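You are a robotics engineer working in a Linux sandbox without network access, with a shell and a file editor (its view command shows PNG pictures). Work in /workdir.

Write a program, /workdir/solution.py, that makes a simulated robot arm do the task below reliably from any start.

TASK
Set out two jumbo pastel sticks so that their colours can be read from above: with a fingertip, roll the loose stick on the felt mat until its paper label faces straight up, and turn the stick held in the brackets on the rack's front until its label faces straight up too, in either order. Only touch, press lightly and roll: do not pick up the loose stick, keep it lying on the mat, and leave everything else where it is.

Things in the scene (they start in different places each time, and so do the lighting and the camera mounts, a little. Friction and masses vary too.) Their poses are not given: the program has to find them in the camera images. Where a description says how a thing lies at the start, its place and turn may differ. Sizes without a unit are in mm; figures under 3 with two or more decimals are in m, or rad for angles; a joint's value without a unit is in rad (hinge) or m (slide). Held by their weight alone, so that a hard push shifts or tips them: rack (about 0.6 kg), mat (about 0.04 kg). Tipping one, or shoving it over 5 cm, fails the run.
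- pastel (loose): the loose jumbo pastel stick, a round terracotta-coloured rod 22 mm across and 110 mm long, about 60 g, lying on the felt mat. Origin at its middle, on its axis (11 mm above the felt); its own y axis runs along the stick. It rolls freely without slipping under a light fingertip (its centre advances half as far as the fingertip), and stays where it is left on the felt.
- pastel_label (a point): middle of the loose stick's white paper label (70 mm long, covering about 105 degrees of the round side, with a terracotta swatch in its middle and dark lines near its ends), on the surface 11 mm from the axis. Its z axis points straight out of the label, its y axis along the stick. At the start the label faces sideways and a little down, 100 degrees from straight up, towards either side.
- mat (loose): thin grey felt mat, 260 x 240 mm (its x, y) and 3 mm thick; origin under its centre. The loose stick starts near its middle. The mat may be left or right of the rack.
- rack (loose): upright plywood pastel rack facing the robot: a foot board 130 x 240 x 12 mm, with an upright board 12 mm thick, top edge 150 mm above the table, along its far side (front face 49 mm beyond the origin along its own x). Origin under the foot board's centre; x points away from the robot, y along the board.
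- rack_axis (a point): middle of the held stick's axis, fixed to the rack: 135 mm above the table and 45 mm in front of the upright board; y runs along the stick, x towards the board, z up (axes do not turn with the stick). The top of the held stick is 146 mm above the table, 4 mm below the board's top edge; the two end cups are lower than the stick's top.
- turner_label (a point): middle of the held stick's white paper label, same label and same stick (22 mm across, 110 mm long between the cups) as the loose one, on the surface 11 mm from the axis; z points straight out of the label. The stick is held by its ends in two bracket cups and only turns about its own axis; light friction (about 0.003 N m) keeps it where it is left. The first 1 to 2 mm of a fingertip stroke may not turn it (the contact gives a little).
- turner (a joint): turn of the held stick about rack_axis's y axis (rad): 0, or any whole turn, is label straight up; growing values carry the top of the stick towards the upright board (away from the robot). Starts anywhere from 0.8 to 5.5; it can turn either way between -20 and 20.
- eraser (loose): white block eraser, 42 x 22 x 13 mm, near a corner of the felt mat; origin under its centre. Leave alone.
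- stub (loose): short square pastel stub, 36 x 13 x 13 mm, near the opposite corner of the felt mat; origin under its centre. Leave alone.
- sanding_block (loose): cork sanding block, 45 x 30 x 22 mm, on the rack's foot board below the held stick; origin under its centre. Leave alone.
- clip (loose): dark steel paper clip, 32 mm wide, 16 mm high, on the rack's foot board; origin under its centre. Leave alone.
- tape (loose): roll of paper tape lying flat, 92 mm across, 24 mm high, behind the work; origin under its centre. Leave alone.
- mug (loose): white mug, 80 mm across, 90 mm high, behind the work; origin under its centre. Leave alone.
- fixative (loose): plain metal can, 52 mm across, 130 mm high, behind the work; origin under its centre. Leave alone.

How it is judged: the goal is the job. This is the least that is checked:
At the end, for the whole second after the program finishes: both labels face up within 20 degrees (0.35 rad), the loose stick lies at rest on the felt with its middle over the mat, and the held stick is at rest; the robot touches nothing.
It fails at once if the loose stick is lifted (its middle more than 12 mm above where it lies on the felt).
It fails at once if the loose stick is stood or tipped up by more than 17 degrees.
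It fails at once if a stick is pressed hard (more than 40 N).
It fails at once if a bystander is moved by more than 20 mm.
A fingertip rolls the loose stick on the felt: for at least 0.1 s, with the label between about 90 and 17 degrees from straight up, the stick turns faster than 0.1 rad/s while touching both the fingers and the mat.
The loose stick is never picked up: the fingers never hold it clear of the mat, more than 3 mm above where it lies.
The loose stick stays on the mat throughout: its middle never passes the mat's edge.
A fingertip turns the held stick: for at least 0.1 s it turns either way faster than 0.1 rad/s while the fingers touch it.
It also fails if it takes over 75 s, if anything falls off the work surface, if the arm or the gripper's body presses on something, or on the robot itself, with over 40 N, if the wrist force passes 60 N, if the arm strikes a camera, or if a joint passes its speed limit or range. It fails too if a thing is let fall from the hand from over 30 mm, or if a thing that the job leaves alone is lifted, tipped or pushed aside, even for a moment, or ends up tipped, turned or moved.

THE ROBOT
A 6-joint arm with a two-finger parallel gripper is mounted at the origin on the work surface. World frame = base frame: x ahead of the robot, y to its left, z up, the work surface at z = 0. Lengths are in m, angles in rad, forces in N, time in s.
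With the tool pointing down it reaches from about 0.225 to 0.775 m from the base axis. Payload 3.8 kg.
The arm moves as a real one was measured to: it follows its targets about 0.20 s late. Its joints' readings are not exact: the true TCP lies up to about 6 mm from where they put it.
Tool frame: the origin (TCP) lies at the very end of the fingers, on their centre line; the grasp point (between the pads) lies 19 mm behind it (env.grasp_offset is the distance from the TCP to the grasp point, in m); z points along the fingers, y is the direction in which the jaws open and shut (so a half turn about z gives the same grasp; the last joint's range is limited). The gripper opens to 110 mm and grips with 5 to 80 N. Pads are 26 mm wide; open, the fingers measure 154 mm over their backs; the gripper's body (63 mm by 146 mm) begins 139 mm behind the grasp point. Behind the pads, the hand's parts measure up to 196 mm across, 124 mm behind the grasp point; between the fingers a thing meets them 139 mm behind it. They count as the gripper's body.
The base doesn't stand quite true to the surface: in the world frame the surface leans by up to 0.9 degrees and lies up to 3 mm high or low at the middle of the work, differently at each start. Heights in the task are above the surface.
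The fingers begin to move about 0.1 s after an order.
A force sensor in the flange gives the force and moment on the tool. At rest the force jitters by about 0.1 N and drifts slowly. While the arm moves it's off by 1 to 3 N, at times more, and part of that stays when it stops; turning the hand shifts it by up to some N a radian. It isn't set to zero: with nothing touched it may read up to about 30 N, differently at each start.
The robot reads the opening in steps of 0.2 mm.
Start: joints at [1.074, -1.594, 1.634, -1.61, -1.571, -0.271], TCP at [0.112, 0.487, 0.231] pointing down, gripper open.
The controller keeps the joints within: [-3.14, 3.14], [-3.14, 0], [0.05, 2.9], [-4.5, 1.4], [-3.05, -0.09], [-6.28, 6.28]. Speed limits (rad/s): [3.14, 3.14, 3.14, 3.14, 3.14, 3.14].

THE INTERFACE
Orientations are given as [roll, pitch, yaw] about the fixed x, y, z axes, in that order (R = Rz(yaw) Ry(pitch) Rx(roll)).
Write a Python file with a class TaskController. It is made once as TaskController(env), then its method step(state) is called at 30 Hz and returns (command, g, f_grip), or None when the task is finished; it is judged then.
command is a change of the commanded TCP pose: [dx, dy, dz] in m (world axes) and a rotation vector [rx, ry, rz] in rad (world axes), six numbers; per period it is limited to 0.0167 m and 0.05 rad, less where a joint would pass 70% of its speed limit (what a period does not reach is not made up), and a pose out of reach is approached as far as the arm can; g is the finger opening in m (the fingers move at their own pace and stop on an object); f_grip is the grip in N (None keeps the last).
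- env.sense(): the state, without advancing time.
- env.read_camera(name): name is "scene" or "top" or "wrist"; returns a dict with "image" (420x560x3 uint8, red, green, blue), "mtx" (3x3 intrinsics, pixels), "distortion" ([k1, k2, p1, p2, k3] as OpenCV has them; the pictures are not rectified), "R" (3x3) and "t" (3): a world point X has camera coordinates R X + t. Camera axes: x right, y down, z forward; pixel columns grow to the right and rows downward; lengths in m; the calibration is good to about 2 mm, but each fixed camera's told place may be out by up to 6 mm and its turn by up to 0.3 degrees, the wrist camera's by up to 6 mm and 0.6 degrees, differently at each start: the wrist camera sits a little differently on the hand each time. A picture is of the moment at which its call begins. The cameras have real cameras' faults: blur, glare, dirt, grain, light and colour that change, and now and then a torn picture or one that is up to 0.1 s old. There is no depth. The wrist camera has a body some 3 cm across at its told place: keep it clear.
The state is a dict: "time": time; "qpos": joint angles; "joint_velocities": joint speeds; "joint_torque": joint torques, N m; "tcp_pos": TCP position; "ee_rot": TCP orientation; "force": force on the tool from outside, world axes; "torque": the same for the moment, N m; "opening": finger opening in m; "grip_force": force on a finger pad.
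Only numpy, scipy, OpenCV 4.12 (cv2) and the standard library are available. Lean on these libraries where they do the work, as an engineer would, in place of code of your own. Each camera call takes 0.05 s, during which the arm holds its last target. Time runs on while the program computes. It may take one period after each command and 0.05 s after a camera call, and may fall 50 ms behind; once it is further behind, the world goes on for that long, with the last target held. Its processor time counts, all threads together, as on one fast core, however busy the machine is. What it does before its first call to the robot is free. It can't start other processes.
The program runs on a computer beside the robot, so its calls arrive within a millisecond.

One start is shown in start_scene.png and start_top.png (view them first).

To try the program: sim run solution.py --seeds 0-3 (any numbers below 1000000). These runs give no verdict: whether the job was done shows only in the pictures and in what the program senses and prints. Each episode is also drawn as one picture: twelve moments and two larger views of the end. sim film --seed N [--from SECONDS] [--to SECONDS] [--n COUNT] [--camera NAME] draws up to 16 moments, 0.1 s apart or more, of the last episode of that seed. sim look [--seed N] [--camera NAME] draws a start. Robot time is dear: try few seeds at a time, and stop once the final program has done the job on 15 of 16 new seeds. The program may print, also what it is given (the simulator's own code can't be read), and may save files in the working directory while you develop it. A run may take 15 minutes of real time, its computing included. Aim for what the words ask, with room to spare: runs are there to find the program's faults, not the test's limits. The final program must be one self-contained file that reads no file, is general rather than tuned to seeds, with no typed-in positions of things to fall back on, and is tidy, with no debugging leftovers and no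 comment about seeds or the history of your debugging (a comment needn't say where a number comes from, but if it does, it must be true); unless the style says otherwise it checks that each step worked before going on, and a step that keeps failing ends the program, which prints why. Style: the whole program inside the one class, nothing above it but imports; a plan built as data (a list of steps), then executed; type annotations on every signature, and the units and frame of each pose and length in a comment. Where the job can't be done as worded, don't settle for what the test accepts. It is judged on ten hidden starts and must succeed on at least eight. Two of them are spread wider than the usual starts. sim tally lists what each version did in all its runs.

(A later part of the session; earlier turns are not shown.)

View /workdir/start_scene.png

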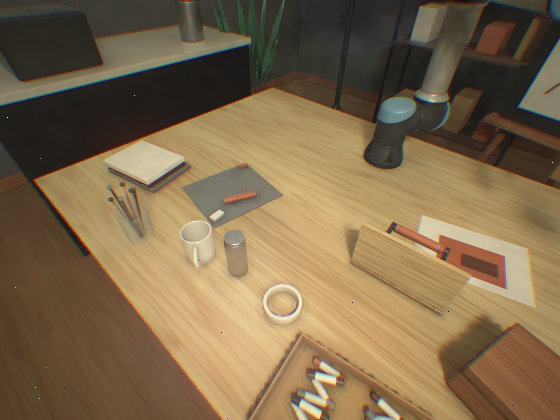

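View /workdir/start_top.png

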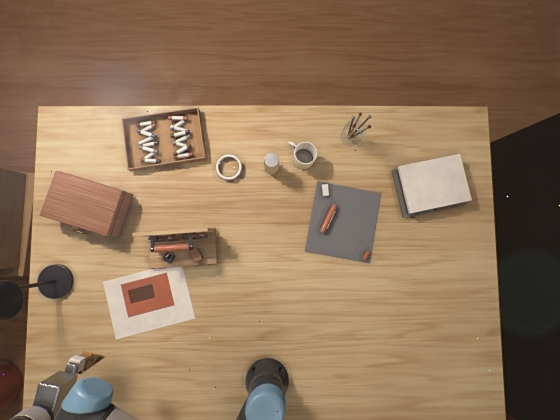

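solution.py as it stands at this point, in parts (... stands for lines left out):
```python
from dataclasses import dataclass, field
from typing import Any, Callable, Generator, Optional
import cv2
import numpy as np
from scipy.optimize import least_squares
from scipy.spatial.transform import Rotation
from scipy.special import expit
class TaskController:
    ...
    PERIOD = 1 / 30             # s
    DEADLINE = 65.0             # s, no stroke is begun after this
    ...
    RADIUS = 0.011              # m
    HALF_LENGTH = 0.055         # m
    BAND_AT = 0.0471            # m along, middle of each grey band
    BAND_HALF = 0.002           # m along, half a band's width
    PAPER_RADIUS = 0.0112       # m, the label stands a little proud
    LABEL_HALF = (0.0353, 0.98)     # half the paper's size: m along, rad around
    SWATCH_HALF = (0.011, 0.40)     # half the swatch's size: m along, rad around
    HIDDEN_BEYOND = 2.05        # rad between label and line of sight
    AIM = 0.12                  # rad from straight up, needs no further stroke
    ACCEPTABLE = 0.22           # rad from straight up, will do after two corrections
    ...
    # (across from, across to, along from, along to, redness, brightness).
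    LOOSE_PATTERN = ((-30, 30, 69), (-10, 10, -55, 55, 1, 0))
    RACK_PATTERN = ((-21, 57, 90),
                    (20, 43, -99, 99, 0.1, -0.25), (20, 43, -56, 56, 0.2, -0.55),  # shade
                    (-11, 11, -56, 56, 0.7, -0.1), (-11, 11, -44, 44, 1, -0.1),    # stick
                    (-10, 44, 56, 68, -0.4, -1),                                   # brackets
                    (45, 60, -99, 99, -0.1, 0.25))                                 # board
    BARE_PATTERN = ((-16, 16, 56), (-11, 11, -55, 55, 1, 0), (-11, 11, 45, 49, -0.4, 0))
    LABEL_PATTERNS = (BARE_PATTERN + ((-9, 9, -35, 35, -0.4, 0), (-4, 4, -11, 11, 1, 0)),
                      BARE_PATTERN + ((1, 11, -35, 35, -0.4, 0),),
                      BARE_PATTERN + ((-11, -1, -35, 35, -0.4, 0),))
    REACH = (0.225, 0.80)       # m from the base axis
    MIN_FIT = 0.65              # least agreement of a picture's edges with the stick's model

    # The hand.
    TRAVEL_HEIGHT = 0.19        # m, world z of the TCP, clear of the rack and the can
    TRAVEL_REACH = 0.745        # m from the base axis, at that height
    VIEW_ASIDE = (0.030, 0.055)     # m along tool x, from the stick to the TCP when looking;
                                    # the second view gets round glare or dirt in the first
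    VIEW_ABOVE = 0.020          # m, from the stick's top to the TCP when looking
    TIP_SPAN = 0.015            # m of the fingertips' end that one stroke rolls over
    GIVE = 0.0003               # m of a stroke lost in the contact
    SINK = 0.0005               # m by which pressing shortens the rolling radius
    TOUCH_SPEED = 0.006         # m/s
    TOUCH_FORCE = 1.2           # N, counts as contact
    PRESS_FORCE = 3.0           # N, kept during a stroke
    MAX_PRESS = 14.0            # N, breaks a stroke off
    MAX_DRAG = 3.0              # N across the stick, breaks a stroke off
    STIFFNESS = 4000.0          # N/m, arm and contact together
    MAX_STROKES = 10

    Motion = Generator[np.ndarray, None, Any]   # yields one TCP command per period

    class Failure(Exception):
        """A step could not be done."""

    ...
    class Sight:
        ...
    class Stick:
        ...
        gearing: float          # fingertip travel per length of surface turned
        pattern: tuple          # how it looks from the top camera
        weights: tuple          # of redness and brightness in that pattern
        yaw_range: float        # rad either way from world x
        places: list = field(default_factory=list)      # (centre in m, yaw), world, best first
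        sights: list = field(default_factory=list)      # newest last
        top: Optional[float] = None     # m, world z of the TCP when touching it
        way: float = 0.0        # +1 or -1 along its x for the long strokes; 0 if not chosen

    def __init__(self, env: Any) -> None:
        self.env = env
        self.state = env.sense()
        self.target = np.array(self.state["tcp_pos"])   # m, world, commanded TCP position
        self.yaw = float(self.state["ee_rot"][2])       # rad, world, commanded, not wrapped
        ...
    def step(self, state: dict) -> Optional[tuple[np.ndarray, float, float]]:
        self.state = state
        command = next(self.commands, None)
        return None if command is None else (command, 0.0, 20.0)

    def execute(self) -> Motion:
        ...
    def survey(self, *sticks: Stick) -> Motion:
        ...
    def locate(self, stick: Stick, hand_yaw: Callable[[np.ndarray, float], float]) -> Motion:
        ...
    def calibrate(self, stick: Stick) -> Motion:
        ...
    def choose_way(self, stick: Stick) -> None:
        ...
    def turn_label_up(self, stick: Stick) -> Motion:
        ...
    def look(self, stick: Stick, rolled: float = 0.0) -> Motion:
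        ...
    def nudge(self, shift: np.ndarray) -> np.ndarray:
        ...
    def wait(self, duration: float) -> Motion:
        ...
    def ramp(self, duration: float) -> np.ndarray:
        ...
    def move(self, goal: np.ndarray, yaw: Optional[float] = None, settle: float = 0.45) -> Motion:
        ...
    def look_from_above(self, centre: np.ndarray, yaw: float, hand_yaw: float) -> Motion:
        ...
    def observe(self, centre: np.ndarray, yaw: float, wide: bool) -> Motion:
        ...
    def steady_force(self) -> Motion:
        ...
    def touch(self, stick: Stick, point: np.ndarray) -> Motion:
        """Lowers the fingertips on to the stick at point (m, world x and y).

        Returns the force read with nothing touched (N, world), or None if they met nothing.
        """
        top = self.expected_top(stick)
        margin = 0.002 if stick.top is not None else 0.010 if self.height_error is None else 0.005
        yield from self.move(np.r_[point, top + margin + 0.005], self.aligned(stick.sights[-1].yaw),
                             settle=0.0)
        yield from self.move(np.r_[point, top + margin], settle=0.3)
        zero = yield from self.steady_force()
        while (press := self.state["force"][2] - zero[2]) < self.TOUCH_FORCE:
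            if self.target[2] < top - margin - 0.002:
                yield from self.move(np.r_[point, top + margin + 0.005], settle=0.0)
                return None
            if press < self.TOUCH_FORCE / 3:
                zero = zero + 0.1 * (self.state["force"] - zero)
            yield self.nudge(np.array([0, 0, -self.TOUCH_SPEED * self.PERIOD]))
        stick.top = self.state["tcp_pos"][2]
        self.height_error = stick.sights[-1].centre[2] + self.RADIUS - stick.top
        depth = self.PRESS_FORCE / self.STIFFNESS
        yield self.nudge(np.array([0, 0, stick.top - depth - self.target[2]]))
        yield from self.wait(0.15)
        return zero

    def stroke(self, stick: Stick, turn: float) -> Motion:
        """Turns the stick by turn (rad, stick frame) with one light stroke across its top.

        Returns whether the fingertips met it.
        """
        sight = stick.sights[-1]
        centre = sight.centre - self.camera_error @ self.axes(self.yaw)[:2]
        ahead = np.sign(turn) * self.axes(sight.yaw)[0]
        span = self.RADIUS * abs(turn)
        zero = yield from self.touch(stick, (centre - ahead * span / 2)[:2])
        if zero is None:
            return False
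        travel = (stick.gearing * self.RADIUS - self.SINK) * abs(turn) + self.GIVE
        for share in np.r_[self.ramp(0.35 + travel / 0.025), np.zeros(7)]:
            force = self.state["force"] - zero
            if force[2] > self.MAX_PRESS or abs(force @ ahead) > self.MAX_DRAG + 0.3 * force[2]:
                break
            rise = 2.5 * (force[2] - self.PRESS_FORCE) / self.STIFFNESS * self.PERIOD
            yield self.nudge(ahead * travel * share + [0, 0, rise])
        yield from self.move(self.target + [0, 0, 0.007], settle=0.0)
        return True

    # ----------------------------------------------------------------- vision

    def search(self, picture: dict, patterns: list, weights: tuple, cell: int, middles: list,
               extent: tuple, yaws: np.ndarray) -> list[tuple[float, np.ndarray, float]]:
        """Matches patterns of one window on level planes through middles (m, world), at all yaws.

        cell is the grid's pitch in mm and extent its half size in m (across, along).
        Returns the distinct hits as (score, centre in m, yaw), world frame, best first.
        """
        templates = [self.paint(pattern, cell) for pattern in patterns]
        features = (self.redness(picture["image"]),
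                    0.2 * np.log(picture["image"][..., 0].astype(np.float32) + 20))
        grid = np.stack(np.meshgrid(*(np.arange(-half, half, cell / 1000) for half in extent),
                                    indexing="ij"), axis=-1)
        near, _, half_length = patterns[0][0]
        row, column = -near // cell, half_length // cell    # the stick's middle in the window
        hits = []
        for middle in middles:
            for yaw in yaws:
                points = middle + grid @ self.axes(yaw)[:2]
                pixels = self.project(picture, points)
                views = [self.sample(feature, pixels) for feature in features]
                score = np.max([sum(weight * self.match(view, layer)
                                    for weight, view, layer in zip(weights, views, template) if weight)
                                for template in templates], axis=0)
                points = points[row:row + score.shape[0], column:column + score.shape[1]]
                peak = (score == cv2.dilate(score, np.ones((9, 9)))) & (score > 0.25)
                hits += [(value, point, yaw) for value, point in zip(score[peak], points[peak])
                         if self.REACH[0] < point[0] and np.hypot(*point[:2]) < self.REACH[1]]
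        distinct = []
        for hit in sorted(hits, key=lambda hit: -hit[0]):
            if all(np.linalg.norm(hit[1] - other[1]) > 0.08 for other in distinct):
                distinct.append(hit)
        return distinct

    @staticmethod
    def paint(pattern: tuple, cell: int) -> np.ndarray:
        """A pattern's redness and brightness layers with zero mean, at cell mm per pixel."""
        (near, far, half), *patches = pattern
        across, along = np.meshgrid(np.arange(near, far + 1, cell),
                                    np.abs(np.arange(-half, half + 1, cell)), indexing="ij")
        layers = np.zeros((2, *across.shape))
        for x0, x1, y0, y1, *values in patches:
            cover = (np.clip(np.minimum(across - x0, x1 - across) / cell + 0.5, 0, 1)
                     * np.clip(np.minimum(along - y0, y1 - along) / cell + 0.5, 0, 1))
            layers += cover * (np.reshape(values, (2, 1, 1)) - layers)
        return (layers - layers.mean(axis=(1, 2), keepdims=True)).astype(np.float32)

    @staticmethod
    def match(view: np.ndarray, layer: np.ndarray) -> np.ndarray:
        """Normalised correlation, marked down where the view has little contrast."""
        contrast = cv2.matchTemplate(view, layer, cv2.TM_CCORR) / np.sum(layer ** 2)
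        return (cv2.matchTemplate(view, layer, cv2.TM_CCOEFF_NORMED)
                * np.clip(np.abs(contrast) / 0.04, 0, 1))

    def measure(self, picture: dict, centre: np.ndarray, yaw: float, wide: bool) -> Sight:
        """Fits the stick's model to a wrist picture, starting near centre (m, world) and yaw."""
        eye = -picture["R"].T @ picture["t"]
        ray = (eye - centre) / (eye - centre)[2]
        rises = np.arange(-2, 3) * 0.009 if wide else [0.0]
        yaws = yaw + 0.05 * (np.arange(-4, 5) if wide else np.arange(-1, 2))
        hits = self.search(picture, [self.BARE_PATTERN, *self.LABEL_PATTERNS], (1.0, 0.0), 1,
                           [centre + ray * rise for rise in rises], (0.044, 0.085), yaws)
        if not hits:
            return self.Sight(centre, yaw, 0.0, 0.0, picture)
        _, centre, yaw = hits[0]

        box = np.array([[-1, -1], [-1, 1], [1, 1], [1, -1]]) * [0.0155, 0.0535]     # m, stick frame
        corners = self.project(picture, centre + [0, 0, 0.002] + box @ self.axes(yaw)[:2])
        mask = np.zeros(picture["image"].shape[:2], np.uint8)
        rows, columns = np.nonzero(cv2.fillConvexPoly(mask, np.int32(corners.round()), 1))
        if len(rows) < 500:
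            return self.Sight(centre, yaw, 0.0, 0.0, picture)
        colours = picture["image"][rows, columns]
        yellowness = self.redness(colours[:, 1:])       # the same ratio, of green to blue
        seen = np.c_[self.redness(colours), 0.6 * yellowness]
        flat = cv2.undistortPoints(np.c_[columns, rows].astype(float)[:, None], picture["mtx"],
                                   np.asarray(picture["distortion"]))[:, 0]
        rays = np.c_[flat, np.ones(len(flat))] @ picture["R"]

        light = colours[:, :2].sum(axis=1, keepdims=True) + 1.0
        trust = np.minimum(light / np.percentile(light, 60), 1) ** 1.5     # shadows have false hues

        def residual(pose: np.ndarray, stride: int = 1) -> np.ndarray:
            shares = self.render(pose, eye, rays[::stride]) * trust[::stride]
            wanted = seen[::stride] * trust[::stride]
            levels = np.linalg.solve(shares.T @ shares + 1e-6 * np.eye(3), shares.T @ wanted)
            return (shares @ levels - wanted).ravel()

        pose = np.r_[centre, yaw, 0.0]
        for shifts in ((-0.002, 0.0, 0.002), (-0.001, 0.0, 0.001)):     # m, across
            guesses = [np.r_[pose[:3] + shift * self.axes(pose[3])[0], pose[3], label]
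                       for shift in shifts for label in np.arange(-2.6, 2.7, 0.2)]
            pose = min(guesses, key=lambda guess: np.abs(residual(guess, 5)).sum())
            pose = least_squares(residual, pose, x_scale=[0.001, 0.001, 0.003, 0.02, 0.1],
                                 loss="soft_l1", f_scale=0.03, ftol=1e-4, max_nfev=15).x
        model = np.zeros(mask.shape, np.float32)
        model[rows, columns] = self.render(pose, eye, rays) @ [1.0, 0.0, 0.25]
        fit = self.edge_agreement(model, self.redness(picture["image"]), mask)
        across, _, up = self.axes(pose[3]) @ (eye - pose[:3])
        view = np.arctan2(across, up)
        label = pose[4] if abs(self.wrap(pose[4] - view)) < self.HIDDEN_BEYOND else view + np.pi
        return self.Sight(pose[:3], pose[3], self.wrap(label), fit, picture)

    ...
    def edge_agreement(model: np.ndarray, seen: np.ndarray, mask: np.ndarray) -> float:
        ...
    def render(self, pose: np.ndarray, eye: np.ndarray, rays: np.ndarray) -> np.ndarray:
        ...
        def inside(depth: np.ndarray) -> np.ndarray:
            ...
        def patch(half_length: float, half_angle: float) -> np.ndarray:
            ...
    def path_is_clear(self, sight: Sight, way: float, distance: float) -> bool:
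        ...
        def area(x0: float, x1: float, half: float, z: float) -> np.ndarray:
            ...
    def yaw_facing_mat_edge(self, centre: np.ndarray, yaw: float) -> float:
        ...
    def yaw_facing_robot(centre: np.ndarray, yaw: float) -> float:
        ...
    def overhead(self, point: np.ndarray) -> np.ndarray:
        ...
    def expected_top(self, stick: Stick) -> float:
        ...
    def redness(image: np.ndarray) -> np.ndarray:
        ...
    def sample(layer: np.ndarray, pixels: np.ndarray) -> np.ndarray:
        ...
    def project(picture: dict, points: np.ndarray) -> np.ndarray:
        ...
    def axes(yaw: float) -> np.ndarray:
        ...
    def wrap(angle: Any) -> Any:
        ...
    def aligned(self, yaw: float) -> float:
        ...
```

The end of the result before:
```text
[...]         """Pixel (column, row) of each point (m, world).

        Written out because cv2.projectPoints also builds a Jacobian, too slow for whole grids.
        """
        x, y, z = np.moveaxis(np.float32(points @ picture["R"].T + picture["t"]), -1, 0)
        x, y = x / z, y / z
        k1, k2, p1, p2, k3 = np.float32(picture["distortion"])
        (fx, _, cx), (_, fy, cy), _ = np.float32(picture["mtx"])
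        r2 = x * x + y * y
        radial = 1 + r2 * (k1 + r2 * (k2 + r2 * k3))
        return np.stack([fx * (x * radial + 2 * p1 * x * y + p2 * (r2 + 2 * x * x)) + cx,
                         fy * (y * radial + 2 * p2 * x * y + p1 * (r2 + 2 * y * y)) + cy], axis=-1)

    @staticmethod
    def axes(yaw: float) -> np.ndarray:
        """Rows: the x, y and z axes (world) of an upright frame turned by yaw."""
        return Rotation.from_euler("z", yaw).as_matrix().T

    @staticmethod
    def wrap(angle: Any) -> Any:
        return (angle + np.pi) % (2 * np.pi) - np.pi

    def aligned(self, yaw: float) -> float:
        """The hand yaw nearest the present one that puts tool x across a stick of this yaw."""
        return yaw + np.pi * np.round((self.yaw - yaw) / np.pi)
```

```bash
cd /workdir; python3 - <<'E'
s=open('solution.py').read()
def rep(a,b):
    global s
    assert s.count(a)==1,a
    s=s.replace(a,b)
# picture helpers belong with the vision methods
i=s.index("    @staticmethod\n    def redness");j=s.index("    @staticmethod\n    def axes")
blk=s[i:j];s=s[:i]+s[j:]
rep("    def search(self",blk+"    def search(self")
rep("(command, 0.0, 20.0)","(command, self.OPENING, 20.0)")
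rep("    TRAVEL_HEIGHT =","    OPENING = 0.002             # m, all but shut, so that both fingertips act as one\n    TRAVEL_HEIGHT =")
rep("rise = 2.5 * (force[2] - self.PRESS_FORCE) / self.STIFFNESS * self.PERIOD","rise = (force[2] - self.PRESS_FORCE) / self.STIFFNESS * self.FORCE_GAIN * self.PERIOD")
rep("    MAX_STROKES =","    FORCE_GAIN = 2.5            # 1/s, low enough for the arm's lag\n    MAX_STROKES =")
rep("    MAX_DRAG = 3.0              # N across the stick, breaks","    MAX_DRAG = 3.0              # N across the stick beyond 30% of the press, breaks")
rep("# +1 or -1 along its x for the long strokes; 0 if not chosen","# +1 or -1 along its x while far from up; 0 if not chosen")
rep("self.GIVE\n","self.GIVE      # m\n")
rep("        span = self.RADIUS * abs(turn)\n","        span = self.RADIUS * abs(turn)      # m of the fingertips' end, centred on the TCP\n")
rep("        for share in np.r_[self.ramp(0.35 + travel / 0.025), np.zeros(7)]:\n","        catch_up = np.zeros(7)              # periods in which the lagging arm ends the stroke\n        for share in np.r_[self.ramp(0.35 + travel / 0.025), catch_up]:\n")
rep("else 0.010 if self.height_error is None else 0.005\n","else 0.010 if self.height_error is None else 0.005  # m\n")
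rep("if wide else [0.0]\n","if wide else [0.0]     # m, world z\n")
rep("    BARE_PATTERN = (","    # The stick close up: with no label in view, then with it facing the camera or to a side.\n    BARE_PATTERN = (")
rep('''starting near centre (m, world) and yaw."""''','''starting near centre (m, world) and yaw.

        A wide search also allows for a poorly known height and yaw. A label out of view
        is reported as facing away from the camera.
        """''')
open('solution.py','w').write(s)
E
sed -n 205,330p solution.py; awk 'length>110' solution.py; sim run solution.py --seeds 1000-1007
```

```text
            if spent:
                raise self.Failure(f"its label is still {np.degrees(label):.0f} deg from straight up")
            stick.way = stick.way or -np.sign(label)
            remaining = -label if abs(label) < 1.0 else stick.way * (-stick.way * label % (2 * np.pi))
            turn = remaining / np.ceil(abs(remaining) * self.RADIUS / self.TIP_SPAN)
            if (yield from self.stroke(stick, turn)):
                strokes += 1
                corrections += abs(label) < 2 * self.ACCEPTABLE
                yield from self.look(stick, (stick.gearing - 1) * self.RADIUS * turn)
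            elif (misses := misses + 1) < 3:
                stick.top = self.height_error = None
                yield from self.look(stick)
            else:
                raise self.Failure("the fingertips keep missing it")
        print(f"{stick.name}: label {np.degrees(label):.0f} deg from straight up "
              f"after {strokes} strokes, at {self.state['time']:.0f} s")

    def look(self, stick: Stick, rolled: float = 0.0) -> Motion:
        """Measures the stick, which has rolled (m along its x) since it was last seen, close up.

        The view is placed relative to the stick, so the camera's error stays the same.
        """
        last = stick.sights[-1]
        centre = last.centre + rolled * self.axes(last.yaw)[0]
        hand_yaw = self.aligned(last.yaw)
        above = np.r_[centre[:2], self.expected_top(stick) + self.VIEW_ABOVE]
        for aside in self.VIEW_ASIDE:
            yield from self.move(above + aside * self.axes(hand_yaw)[0], hand_yaw)
            if sight := (yield from self.observe(centre, last.yaw, wide=False)):
                stick.sights.append(sight)
                return
        raise self.Failure("the wrist camera gives no clear close view of it")

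    # ----------------------------------------------------------------- motion

    def nudge(self, shift: np.ndarray) -> np.ndarray:
        """One period's command that shifts the TCP (m, world)."""
        self.target = self.target + shift
        return np.r_[shift, 0.0, 0.0, 0.0]

    def wait(self, duration: float) -> Motion:
        for _ in range(round(duration / self.PERIOD)):
            yield np.zeros(6)

    def ramp(self, duration: float) -> np.ndarray:
        """The share of a smooth move made in each period; its peak is pi/2 times its mean."""
        count = int(np.ceil(duration / self.PERIOD))
        return np.diff(-np.cos(np.linspace(0, np.pi, count + 1))) / 2

    def move(self, goal: np.ndarray, yaw: Optional[float] = None, settle: float = 0.45) -> Motion:
        """Moves the TCP straight to goal (m, world) and the hand to yaw (rad, world).

        If the arm is given time to settle, whatever it fell short by is made up.
        """
        yaw = self.yaw if yaw is None else yaw
        change = np.r_[goal - self.target, 0.0, 0.0, yaw - self.yaw]
        self.target, self.yaw = goal, yaw
        for _ in range(3):
            length, angle = np.linalg.norm(change.reshape(2, 3), axis=1)
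            duration = max(length / 0.26, angle / 0.92, length / 0.45 + angle / 1.3,
                           2.2 * np.sqrt(length), 0.1)
            yield from (change * share for share in self.ramp(duration))
            yield from self.wait(settle)
            twist = (Rotation.from_euler("xyz", [np.pi, 0, yaw])
                     * Rotation.from_euler("xyz", self.state["ee_rot"]).inv())
            change = np.r_[goal - self.state["tcp_pos"], twist.as_rotvec()]
            if settle < 0.4 or (np.linalg.norm(change[:3]) < 0.002 and twist.magnitude() < 0.01):
                return
        self.target = np.array(self.state["tcp_pos"])
        raise self.Failure(f"the arm does not reach {np.round(goal, 3)}")

    def look_from_above(self, centre: np.ndarray, yaw: float, hand_yaw: float) -> Motion:
        """Returns the sight of a stick near centre (m, world) from travel height, or None."""
        for aside in self.VIEW_ASIDE:
            yield from self.move(self.overhead(centre + aside * self.axes(hand_yaw)[0]), hand_yaw)
            if sight := (yield from self.observe(centre, yaw, wide=True)):
                return sight
        return None

    def observe(self, centre: np.ndarray, yaw: float, wide: bool) -> Motion:
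        """Returns the mean of two wrist pictures that agree on the stick, or None."""
        earlier = []
        for attempt in range(4):
            sight = self.measure(self.env.read_camera("wrist"), centre, yaw,
                                 not earlier and (wide or attempt > 0))
            if sight.fit > self.MIN_FIT:
                for other in earlier:
                    gap = self.wrap(other.label - sight.label)
                    both_far = min(abs(sight.label), abs(other.label)) > 1.4
                    if (np.linalg.norm((other.centre - sight.centre)[:2]) < 0.001
                            and (abs(gap) < 0.08 or both_far)):
                        sight.centre = (sight.centre + other.centre) / 2
                        sight.label += gap / 2 if abs(gap) < 0.08 else 0.0
                        return sight
                earlier.append(sight)
                centre, yaw = sight.centre, sight.yaw
            yield np.zeros(6)
        return None

    def steady_force(self) -> Motion:
        """Holds still and returns the mean force (N, world)."""
        readings = []
        for _ in range(4):
            yield np.zeros(6)
            readings.append(self.state["force"])
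        return np.mean(readings, axis=0)

    def touch(self, stick: Stick, point: np.ndarray) -> Motion:
        """Lowers the fingertips on to the stick at point (m, world x and y).

        Returns the force read with nothing touched (N, world), or None if they met nothing.
        """
        top = self.expected_top(stick)
        margin = 0.002 if stick.top is not None else 0.010 if self.height_error is None else 0.005  # m
        yield from self.move(np.r_[point, top + margin + 0.005], self.aligned(stick.sights[-1].yaw),
                             settle=0.0)
        yield from self.move(np.r_[point, top + margin], settle=0.3)
        zero = yield from self.steady_force()
        while (press := self.state["force"][2] - zero[2]) < self.TOUCH_FORCE:
            if self.target[2] < top - margin - 0.002:
                yield from self.move(np.r_[point, top + margin + 0.005], settle=0.0)
                return None
            if press < self.TOUCH_FORCE / 3:
                zero = zero + 0.1 * (self.state["force"] - zero)
            yield self.nudge(np.array([0, 0, -self.TOUCH_SPEED * self.PERIOD]))
        stick.top = self.state["tcp_pos"][2]
seed 1000: ran (40.61 s, 2.23 s of it while the program computed)
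  peaks (forces smoothed over 0.04 s; joint_speed as a share of its limit): {'wrist_N': 3.51, 'joint_speed': 0.54}
  printed:
    loose stick: label 2 deg from straight up after 2 strokes, at 21 s
    held stick: label 3 deg from straight up after 3 strokes, at 39 s
seed 1001: ran (35.83 s, 1.88 s of it while the program computed)
  peaks (forces smoothed over 0.04 s; joint_speed as a share of its limit): {'wrist_N': 3.2, 'joint_speed': 0.47}
  printed:
    loose stick: label 1 deg from straight up after 2 strokes, at 21 s
    held stick: label -1 deg from straight up after 2 strokes, at 34 s
seed 1002: ran (41.52 s, 2.17 s of it while the program computed)
  peaks (forces smoothed over 0.04 s; joint_speed as a share of its limit): {'wrist_N': 3.45, 'joint_speed': 0.54}
  printed:
    loose stick: label 3 deg from straight up after 2 strokes, at 21 s
    held stick: label 3 deg from straight up after 3 strokes, at 39 s
seed 1003: ran (37.84 s, 1.89 s of it while the program computed)
  peaks (forces smoothed over 0.04 s; joint_speed as a share of its limit): {'wrist_N': 3.23, 'joint_speed': 0.46}
  printed:
    loose stick: label -1 deg from straight up after 2 strokes, at 21 s
    held stick: label -2 deg from straight up after 2 strokes, at 36 s
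seed 1004: ran (43.01 s, 2.69 s of it while the program computed)
  peaks (forces smoothed over 0.04 s; joint_speed as a share of its limit): {'wrist_N': 3.46, 'joint_speed': 0.46}
  printed:
    loose stick: label 5 deg from straight up after 2 strokes, at 22 s
    held stick: label 2 deg from straight up after 3 strokes, at 41 s
seed 1005: ran (37.66 s, 2.51 s of it while the program computed)
  peaks (forces smoothed over 0.04 s; joint_speed as a share of its limit): {'wrist_N': 3.19, 'joint_speed': 0.47}
  printed:
    loose stick: label 3 deg from straight up after 2 strokes, at 22 s
    held stick: label -1 deg from straight up after 2 strokes, at 36 s
seed 1006: ran (42.68 s, 2.1 s of it while the program computed)
  peaks (forces smoothed over 0.04 s; joint_speed as a share of its limit): {'wrist_N': 3.51, 'joint_speed': 0.54}
  printed:
    loose stick: label 2 deg from straight up after 2 strokes, at 19 s
    held stick: label 3 deg from straight up after 4 strokes, at 41 s
seed 1007: ran (44.35 s, 2.47 s of it while the program computed)
  peaks (forces smoothed over 0.04 s; joint_speed as a share of its limit): {'wrist_N': 3.25, 'joint_speed': 0.54}
  printed:
    loose stick: label -3 deg from straight up after 2 strokes, at 21 s
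    held stick: label 3 deg from straight up after 4 strokes, at 42 s
seed 1000 drawn, picture: /workdir/pics/film_31_1000.png
seed 1001 drawn, picture: /workdir/pics/film_31_1001.png
seed 1002 drawn, picture: /workdir/pics/film_31_1002.png
seed 1003 drawn, picture: /workdir/pics/film_31_1003.png
seed 1004 drawn, picture: /workdir/pics/film_31_1004.png
seed 1005 drawn, picture: /workdir/pics/film_31_1005.png
seed 1006 drawn, picture: /workdir/pics/film_31_1006.png
seed 1007 drawn, picture: /workdir/pics/film_31_1007.png
8 run
```

```bash
cd /workdir; sim run solution.py --seeds 1008-1015 | grep -v drawn; python3 - <<'E'
import cv2,glob,numpy as np
for k,r in enumerate((range(1000,1008),range(1008,1016))):
    V=[]
    for s in r:
        im=cv2.imread(glob.glob(f'pics/film_*_{s}.png')[0])
        w=im[770:970,150:450];t=im[790:990,700:1110]
        a=cv2.resize(im[40:190,30:270],(320,200),interpolation=cv2.INTER_CUBIC);b=cv2.resize(im[490:640,930:1170],(320,200),interpolation=cv2.INTER_CUBIC)
        V.append(np.hstack([a,b,w,t]))
    cv2.imwrite(f'e{k}.png',np.vstack(V))
E
```

View /workdir/e0.png

View /workdir/e1.png

```text
seed 1008: ran (34.23 s, 1.98 s of it while the program computed)
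  peaks (forces smoothed over 0.04 s; joint_speed as a share of its limit): {'wrist_N': 3.64, 'joint_speed': 0.59}
  printed:
    loose stick: label 2 deg from straight up after 2 strokes, at 23 s
    held stick: label 3 deg from straight up after 1 strokes, at 32 s
seed 1009: ran (40.37 s, 2.28 s of it while the program computed)
  peaks (forces smoothed over 0.04 s; joint_speed as a share of its limit): {'wrist_N': 3.16, 'joint_speed': 0.55}
  printed:
    loose stick: label -3 deg from straight up after 2 strokes, at 21 s
    held stick: label 3 deg from straight up after 3 strokes, at 38 s
seed 1010: ran (35.87 s, 1.98 s of it while the program computed)
  peaks (forces smoothed over 0.04 s; joint_speed as a share of its limit): {'wrist_N': 3.13, 'joint_speed': 0.45}
  printed:
    loose stick: label 4 deg from straight up after 2 strokes, at 20 s
    held stick: label -1 deg from straight up after 2 strokes, at 34 s
seed 1011: ran (37.28 s, 2.69 s of it while the program computed)
  peaks (forces smoothed over 0.04 s; joint_speed as a share of its limit): {'wrist_N': 3.69, 'joint_speed': 0.55}
  printed:
    loose stick: label 2 deg from straight up after 2 strokes, at 21 s
    held stick: label 3 deg from straight up after 2 strokes, at 35 s
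seed 1012: ran (38.18 s, 1.81 s of it while the program computed)
  peaks (forces smoothed over 0.04 s; joint_speed as a share of its limit): {'wrist_N': 3.32, 'joint_speed': 0.58}
  printed:
    loose stick: label -1 deg from straight up after 2 strokes, at 21 s
    held stick: label -1 deg from straight up after 2 strokes, at 36 s
seed 1013: ran (42.87 s, 2.05 s of it while the program computed)
  peaks (forces smoothed over 0.04 s; joint_speed as a share of its limit): {'wrist_N': 3.35, 'joint_speed': 0.46}
  printed:
    loose stick: label 5 deg from straight up after 2 strokes, at 21 s
    held stick: label 2 deg from straight up after 3 strokes, at 41 s
seed 1014: ran (40.46 s, 1.81 s of it while the program computed)
  peaks (forces smoothed over 0.04 s; joint_speed as a share of its limit): {'wrist_N': 3.24, 'joint_speed': 0.55}
  printed:
    loose stick: label -3 deg from straight up after 2 strokes, at 21 s
    held stick: label 3 deg from straight up after 3 strokes, at 38 s
seed 1015: ran (40.45 s, 2.17 s of it while the program computed)
  peaks (forces smoothed over 0.04 s; joint_speed as a share of its limit): {'wrist_N': 3.47, 'joint_speed': 0.47}
  printed:
    loose stick: label -2 deg from straight up after 2 strokes, at 20 s
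    held stick: label 2 deg from straight up after 3 strokes, at 38 s
8 run
```

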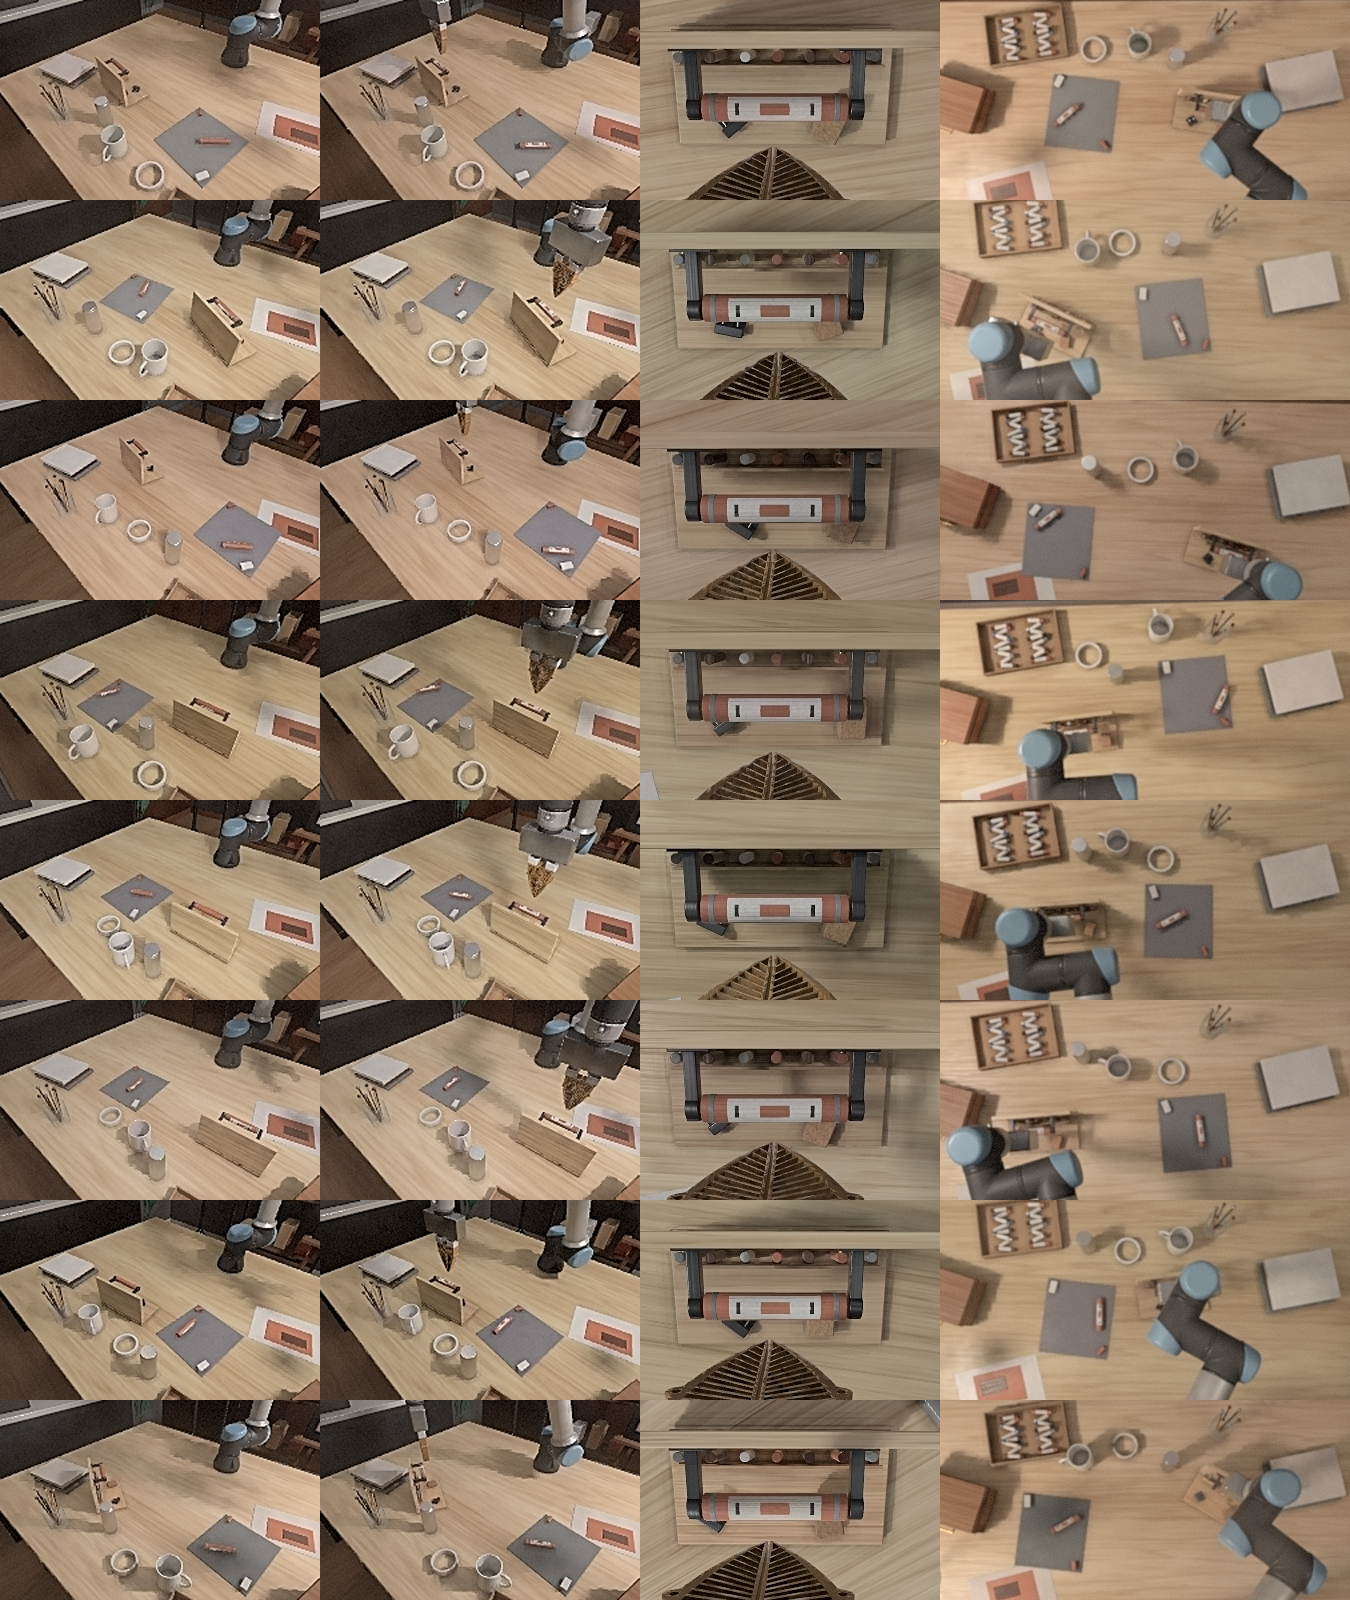

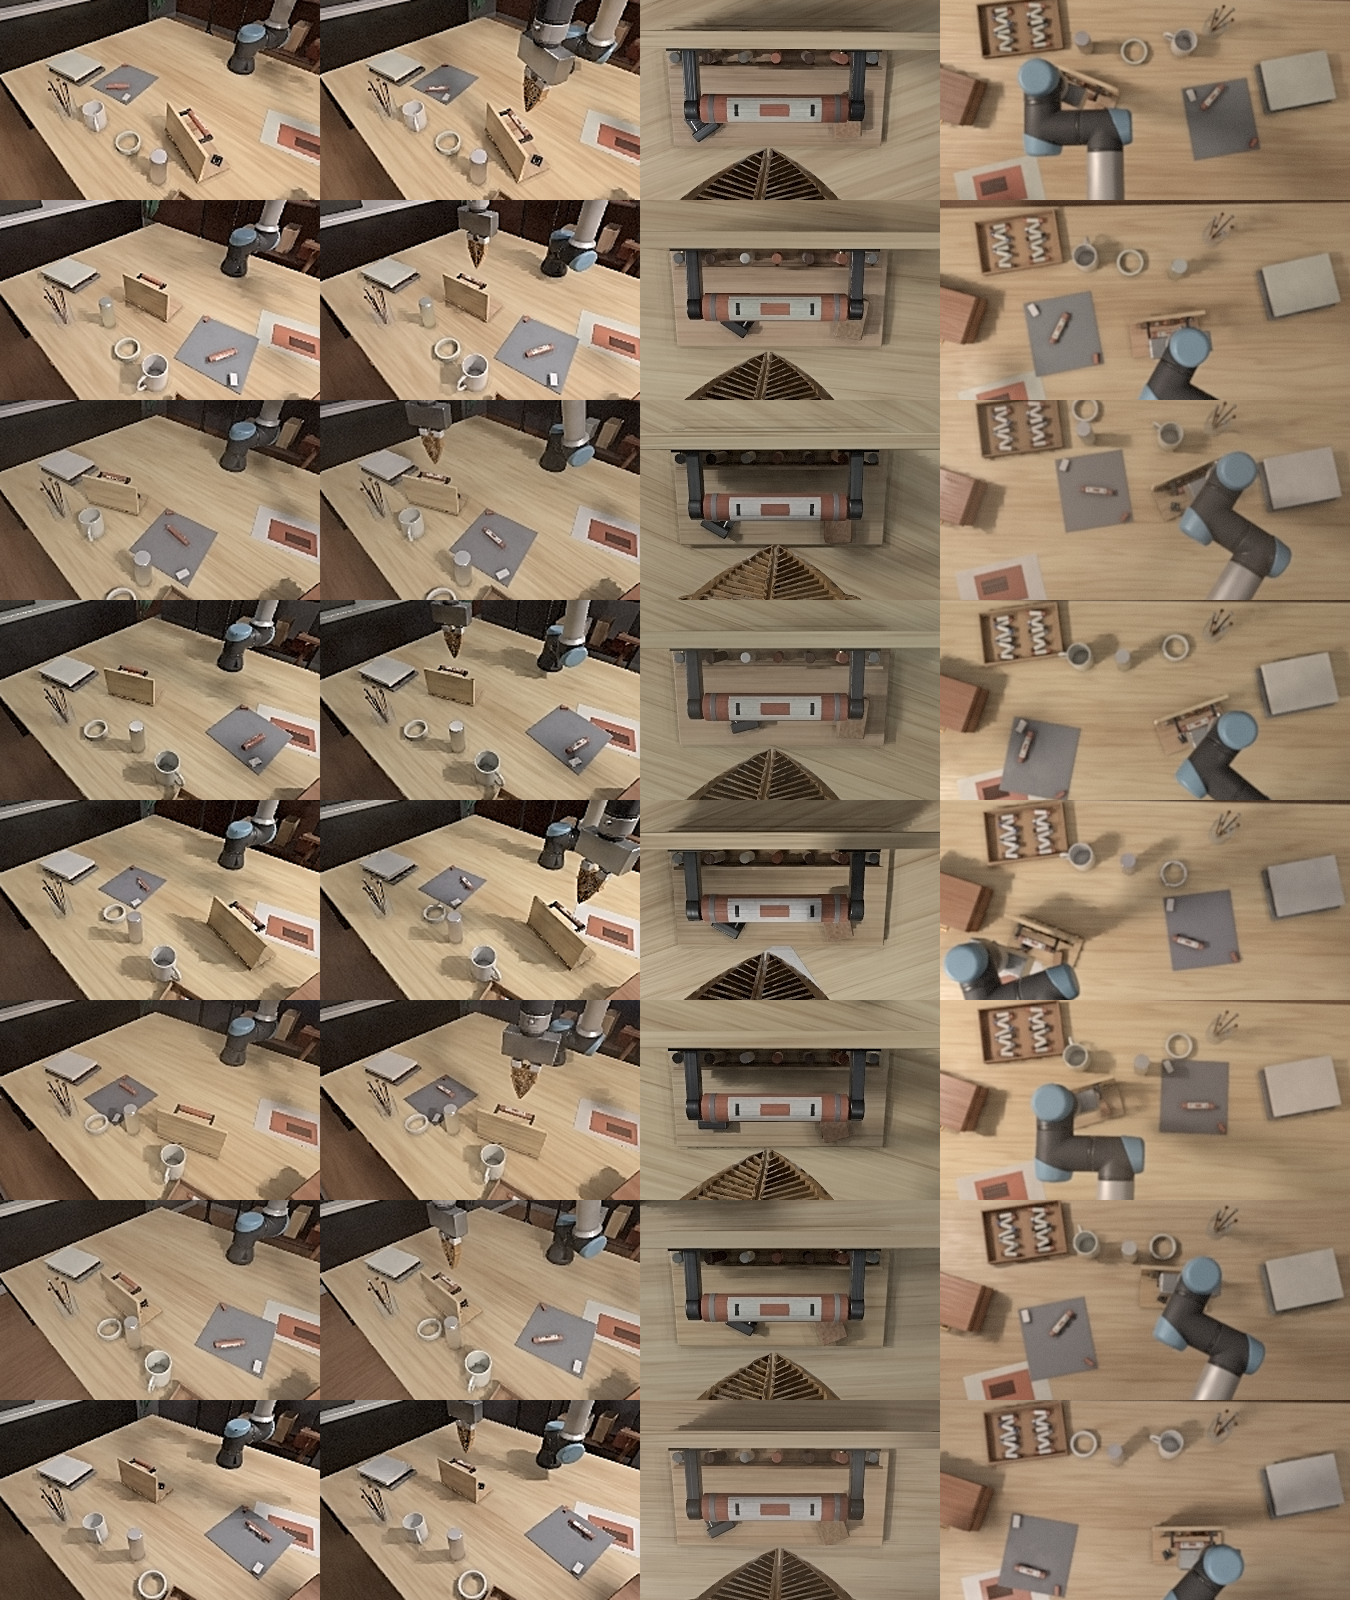

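```bash
cd /workdir; a=$(sim film --seed 1003 --from 10 --to 21 --n 4 --camera wrist | grep -o '/workdir[^ ]*png'); b=$(sim film --seed 1011 --from 10 --to 21 --n 4 --camera wrist| grep -o '/workdir[^ ]*png'); python3 -c "
import cv2,numpy as np
cv2.imwrite('m.png',np.vstack([cv2.imread('$a'),cv2.imread('$b')]))"; sim tally
```

View /workdir/m.png

```text
version 1, p0.py: 8 runs, on seeds 0-7; peak wrist force 0 N, highest fall 0 mm, largest shift of a thing to be left alone 0 mm
version 2, p1.py: 2 runs, on seeds 2-3; peak wrist force 10 N, highest fall 0 mm, largest shift of a thing to be left alone 0 mm
version 3, probe.py: 1 runs, on seeds 3; peak wrist force 2 N, highest fall 0 mm, largest shift of a thing to be left alone 0 mm
version 4, dev.py: 3 runs, on seeds 0-2; peak wrist force 4 N, highest fall 0 mm, largest shift of a thing to be left alone 0 mm
version 5, dev.py: 3 runs, on seeds 1,103,147; peak wrist force 3 N, highest fall 0 mm, largest shift of a thing to be left alone 0 mm
version 6, dev.py: 4 runs, on seeds 4-7; peak wrist force 3 N, highest fall 0 mm, largest shift of a thing to be left alone 0 mm
version 7, dev.py: 1 runs, on seeds 6; peak wrist force 3 N, highest fall 0 mm, largest shift of a thing to be left alone 0 mm
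version 8, long.py: 1 runs, on seeds 119; peak wrist force 4 N, highest fall 0 mm, largest shift of a thing to be left alone 0 mm
version 9, solution.py as it stands: 16 runs, on seeds 1000-1015; peak wrist force 4 N, highest fall 0 mm, largest shift of a thing to be left alone 0 mm
```

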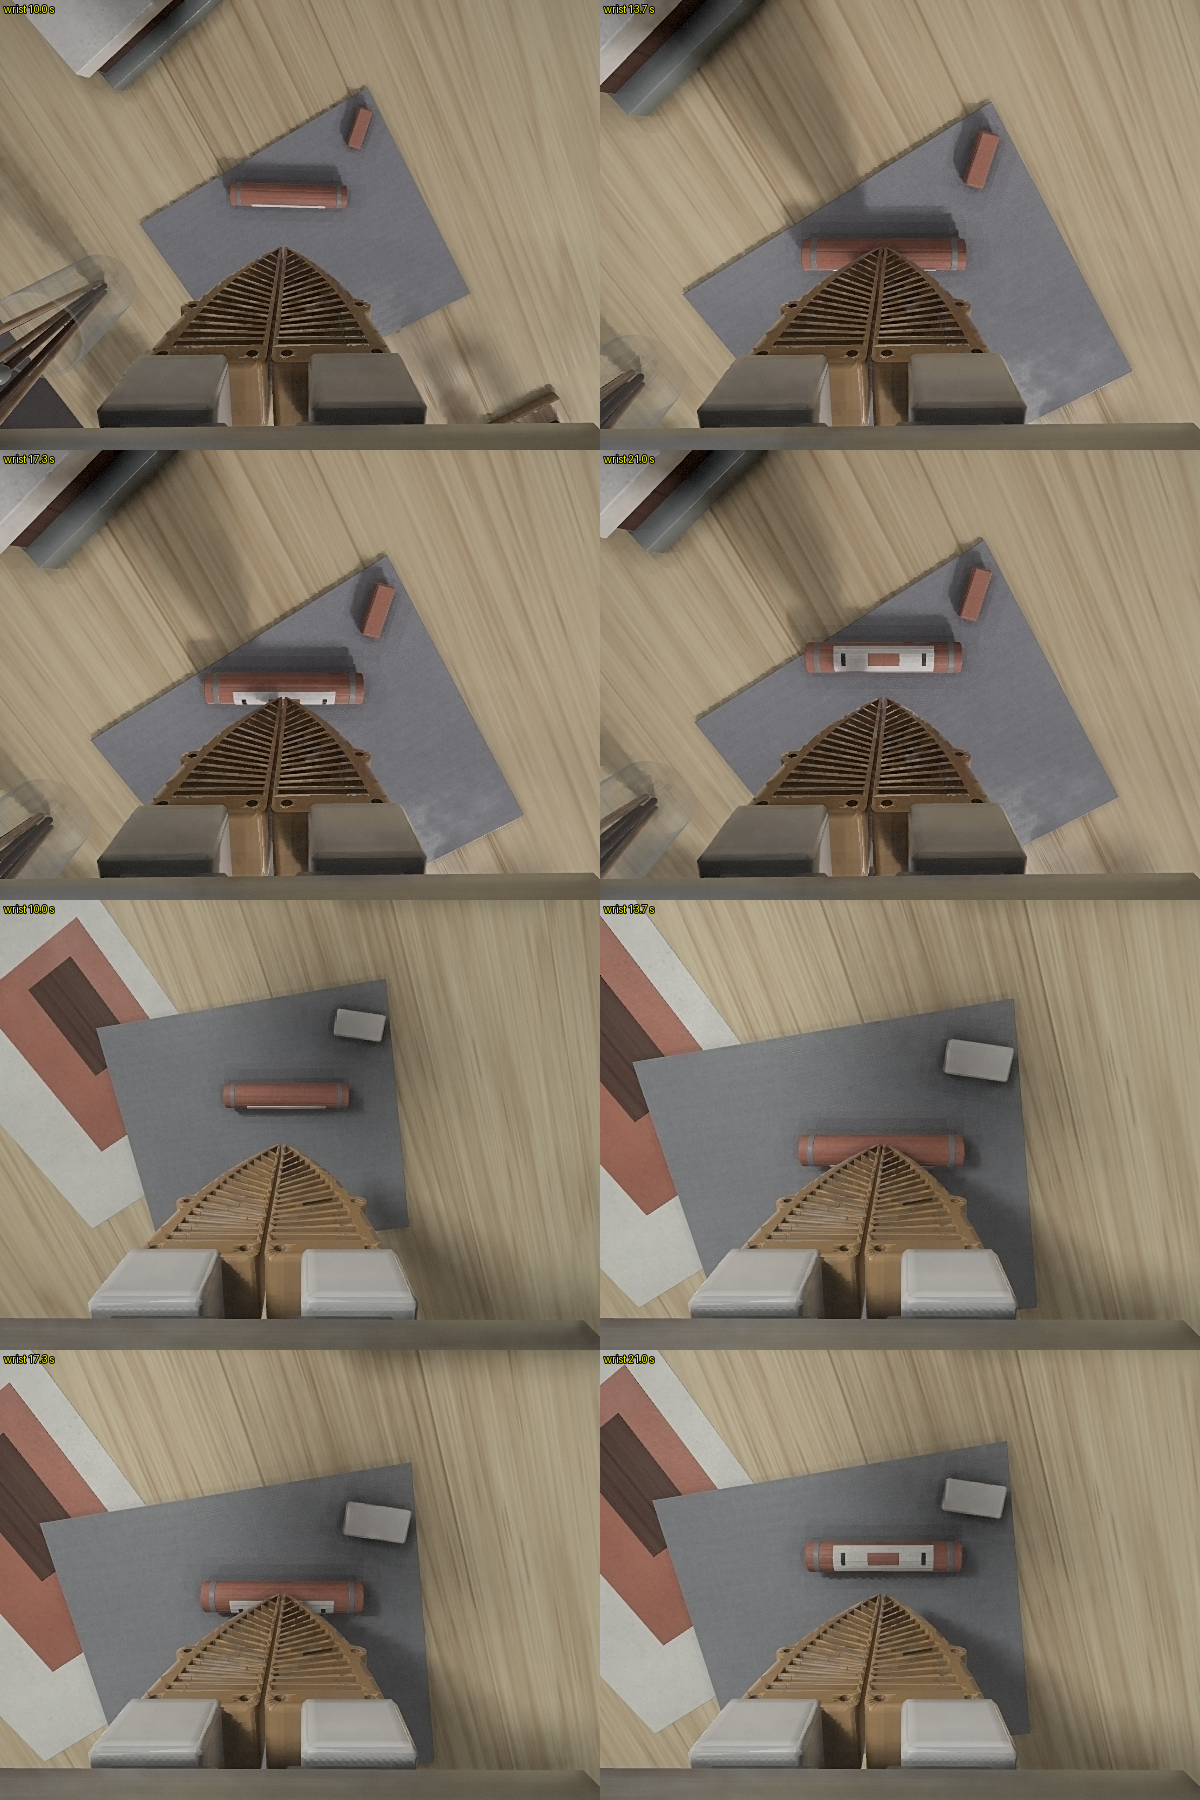

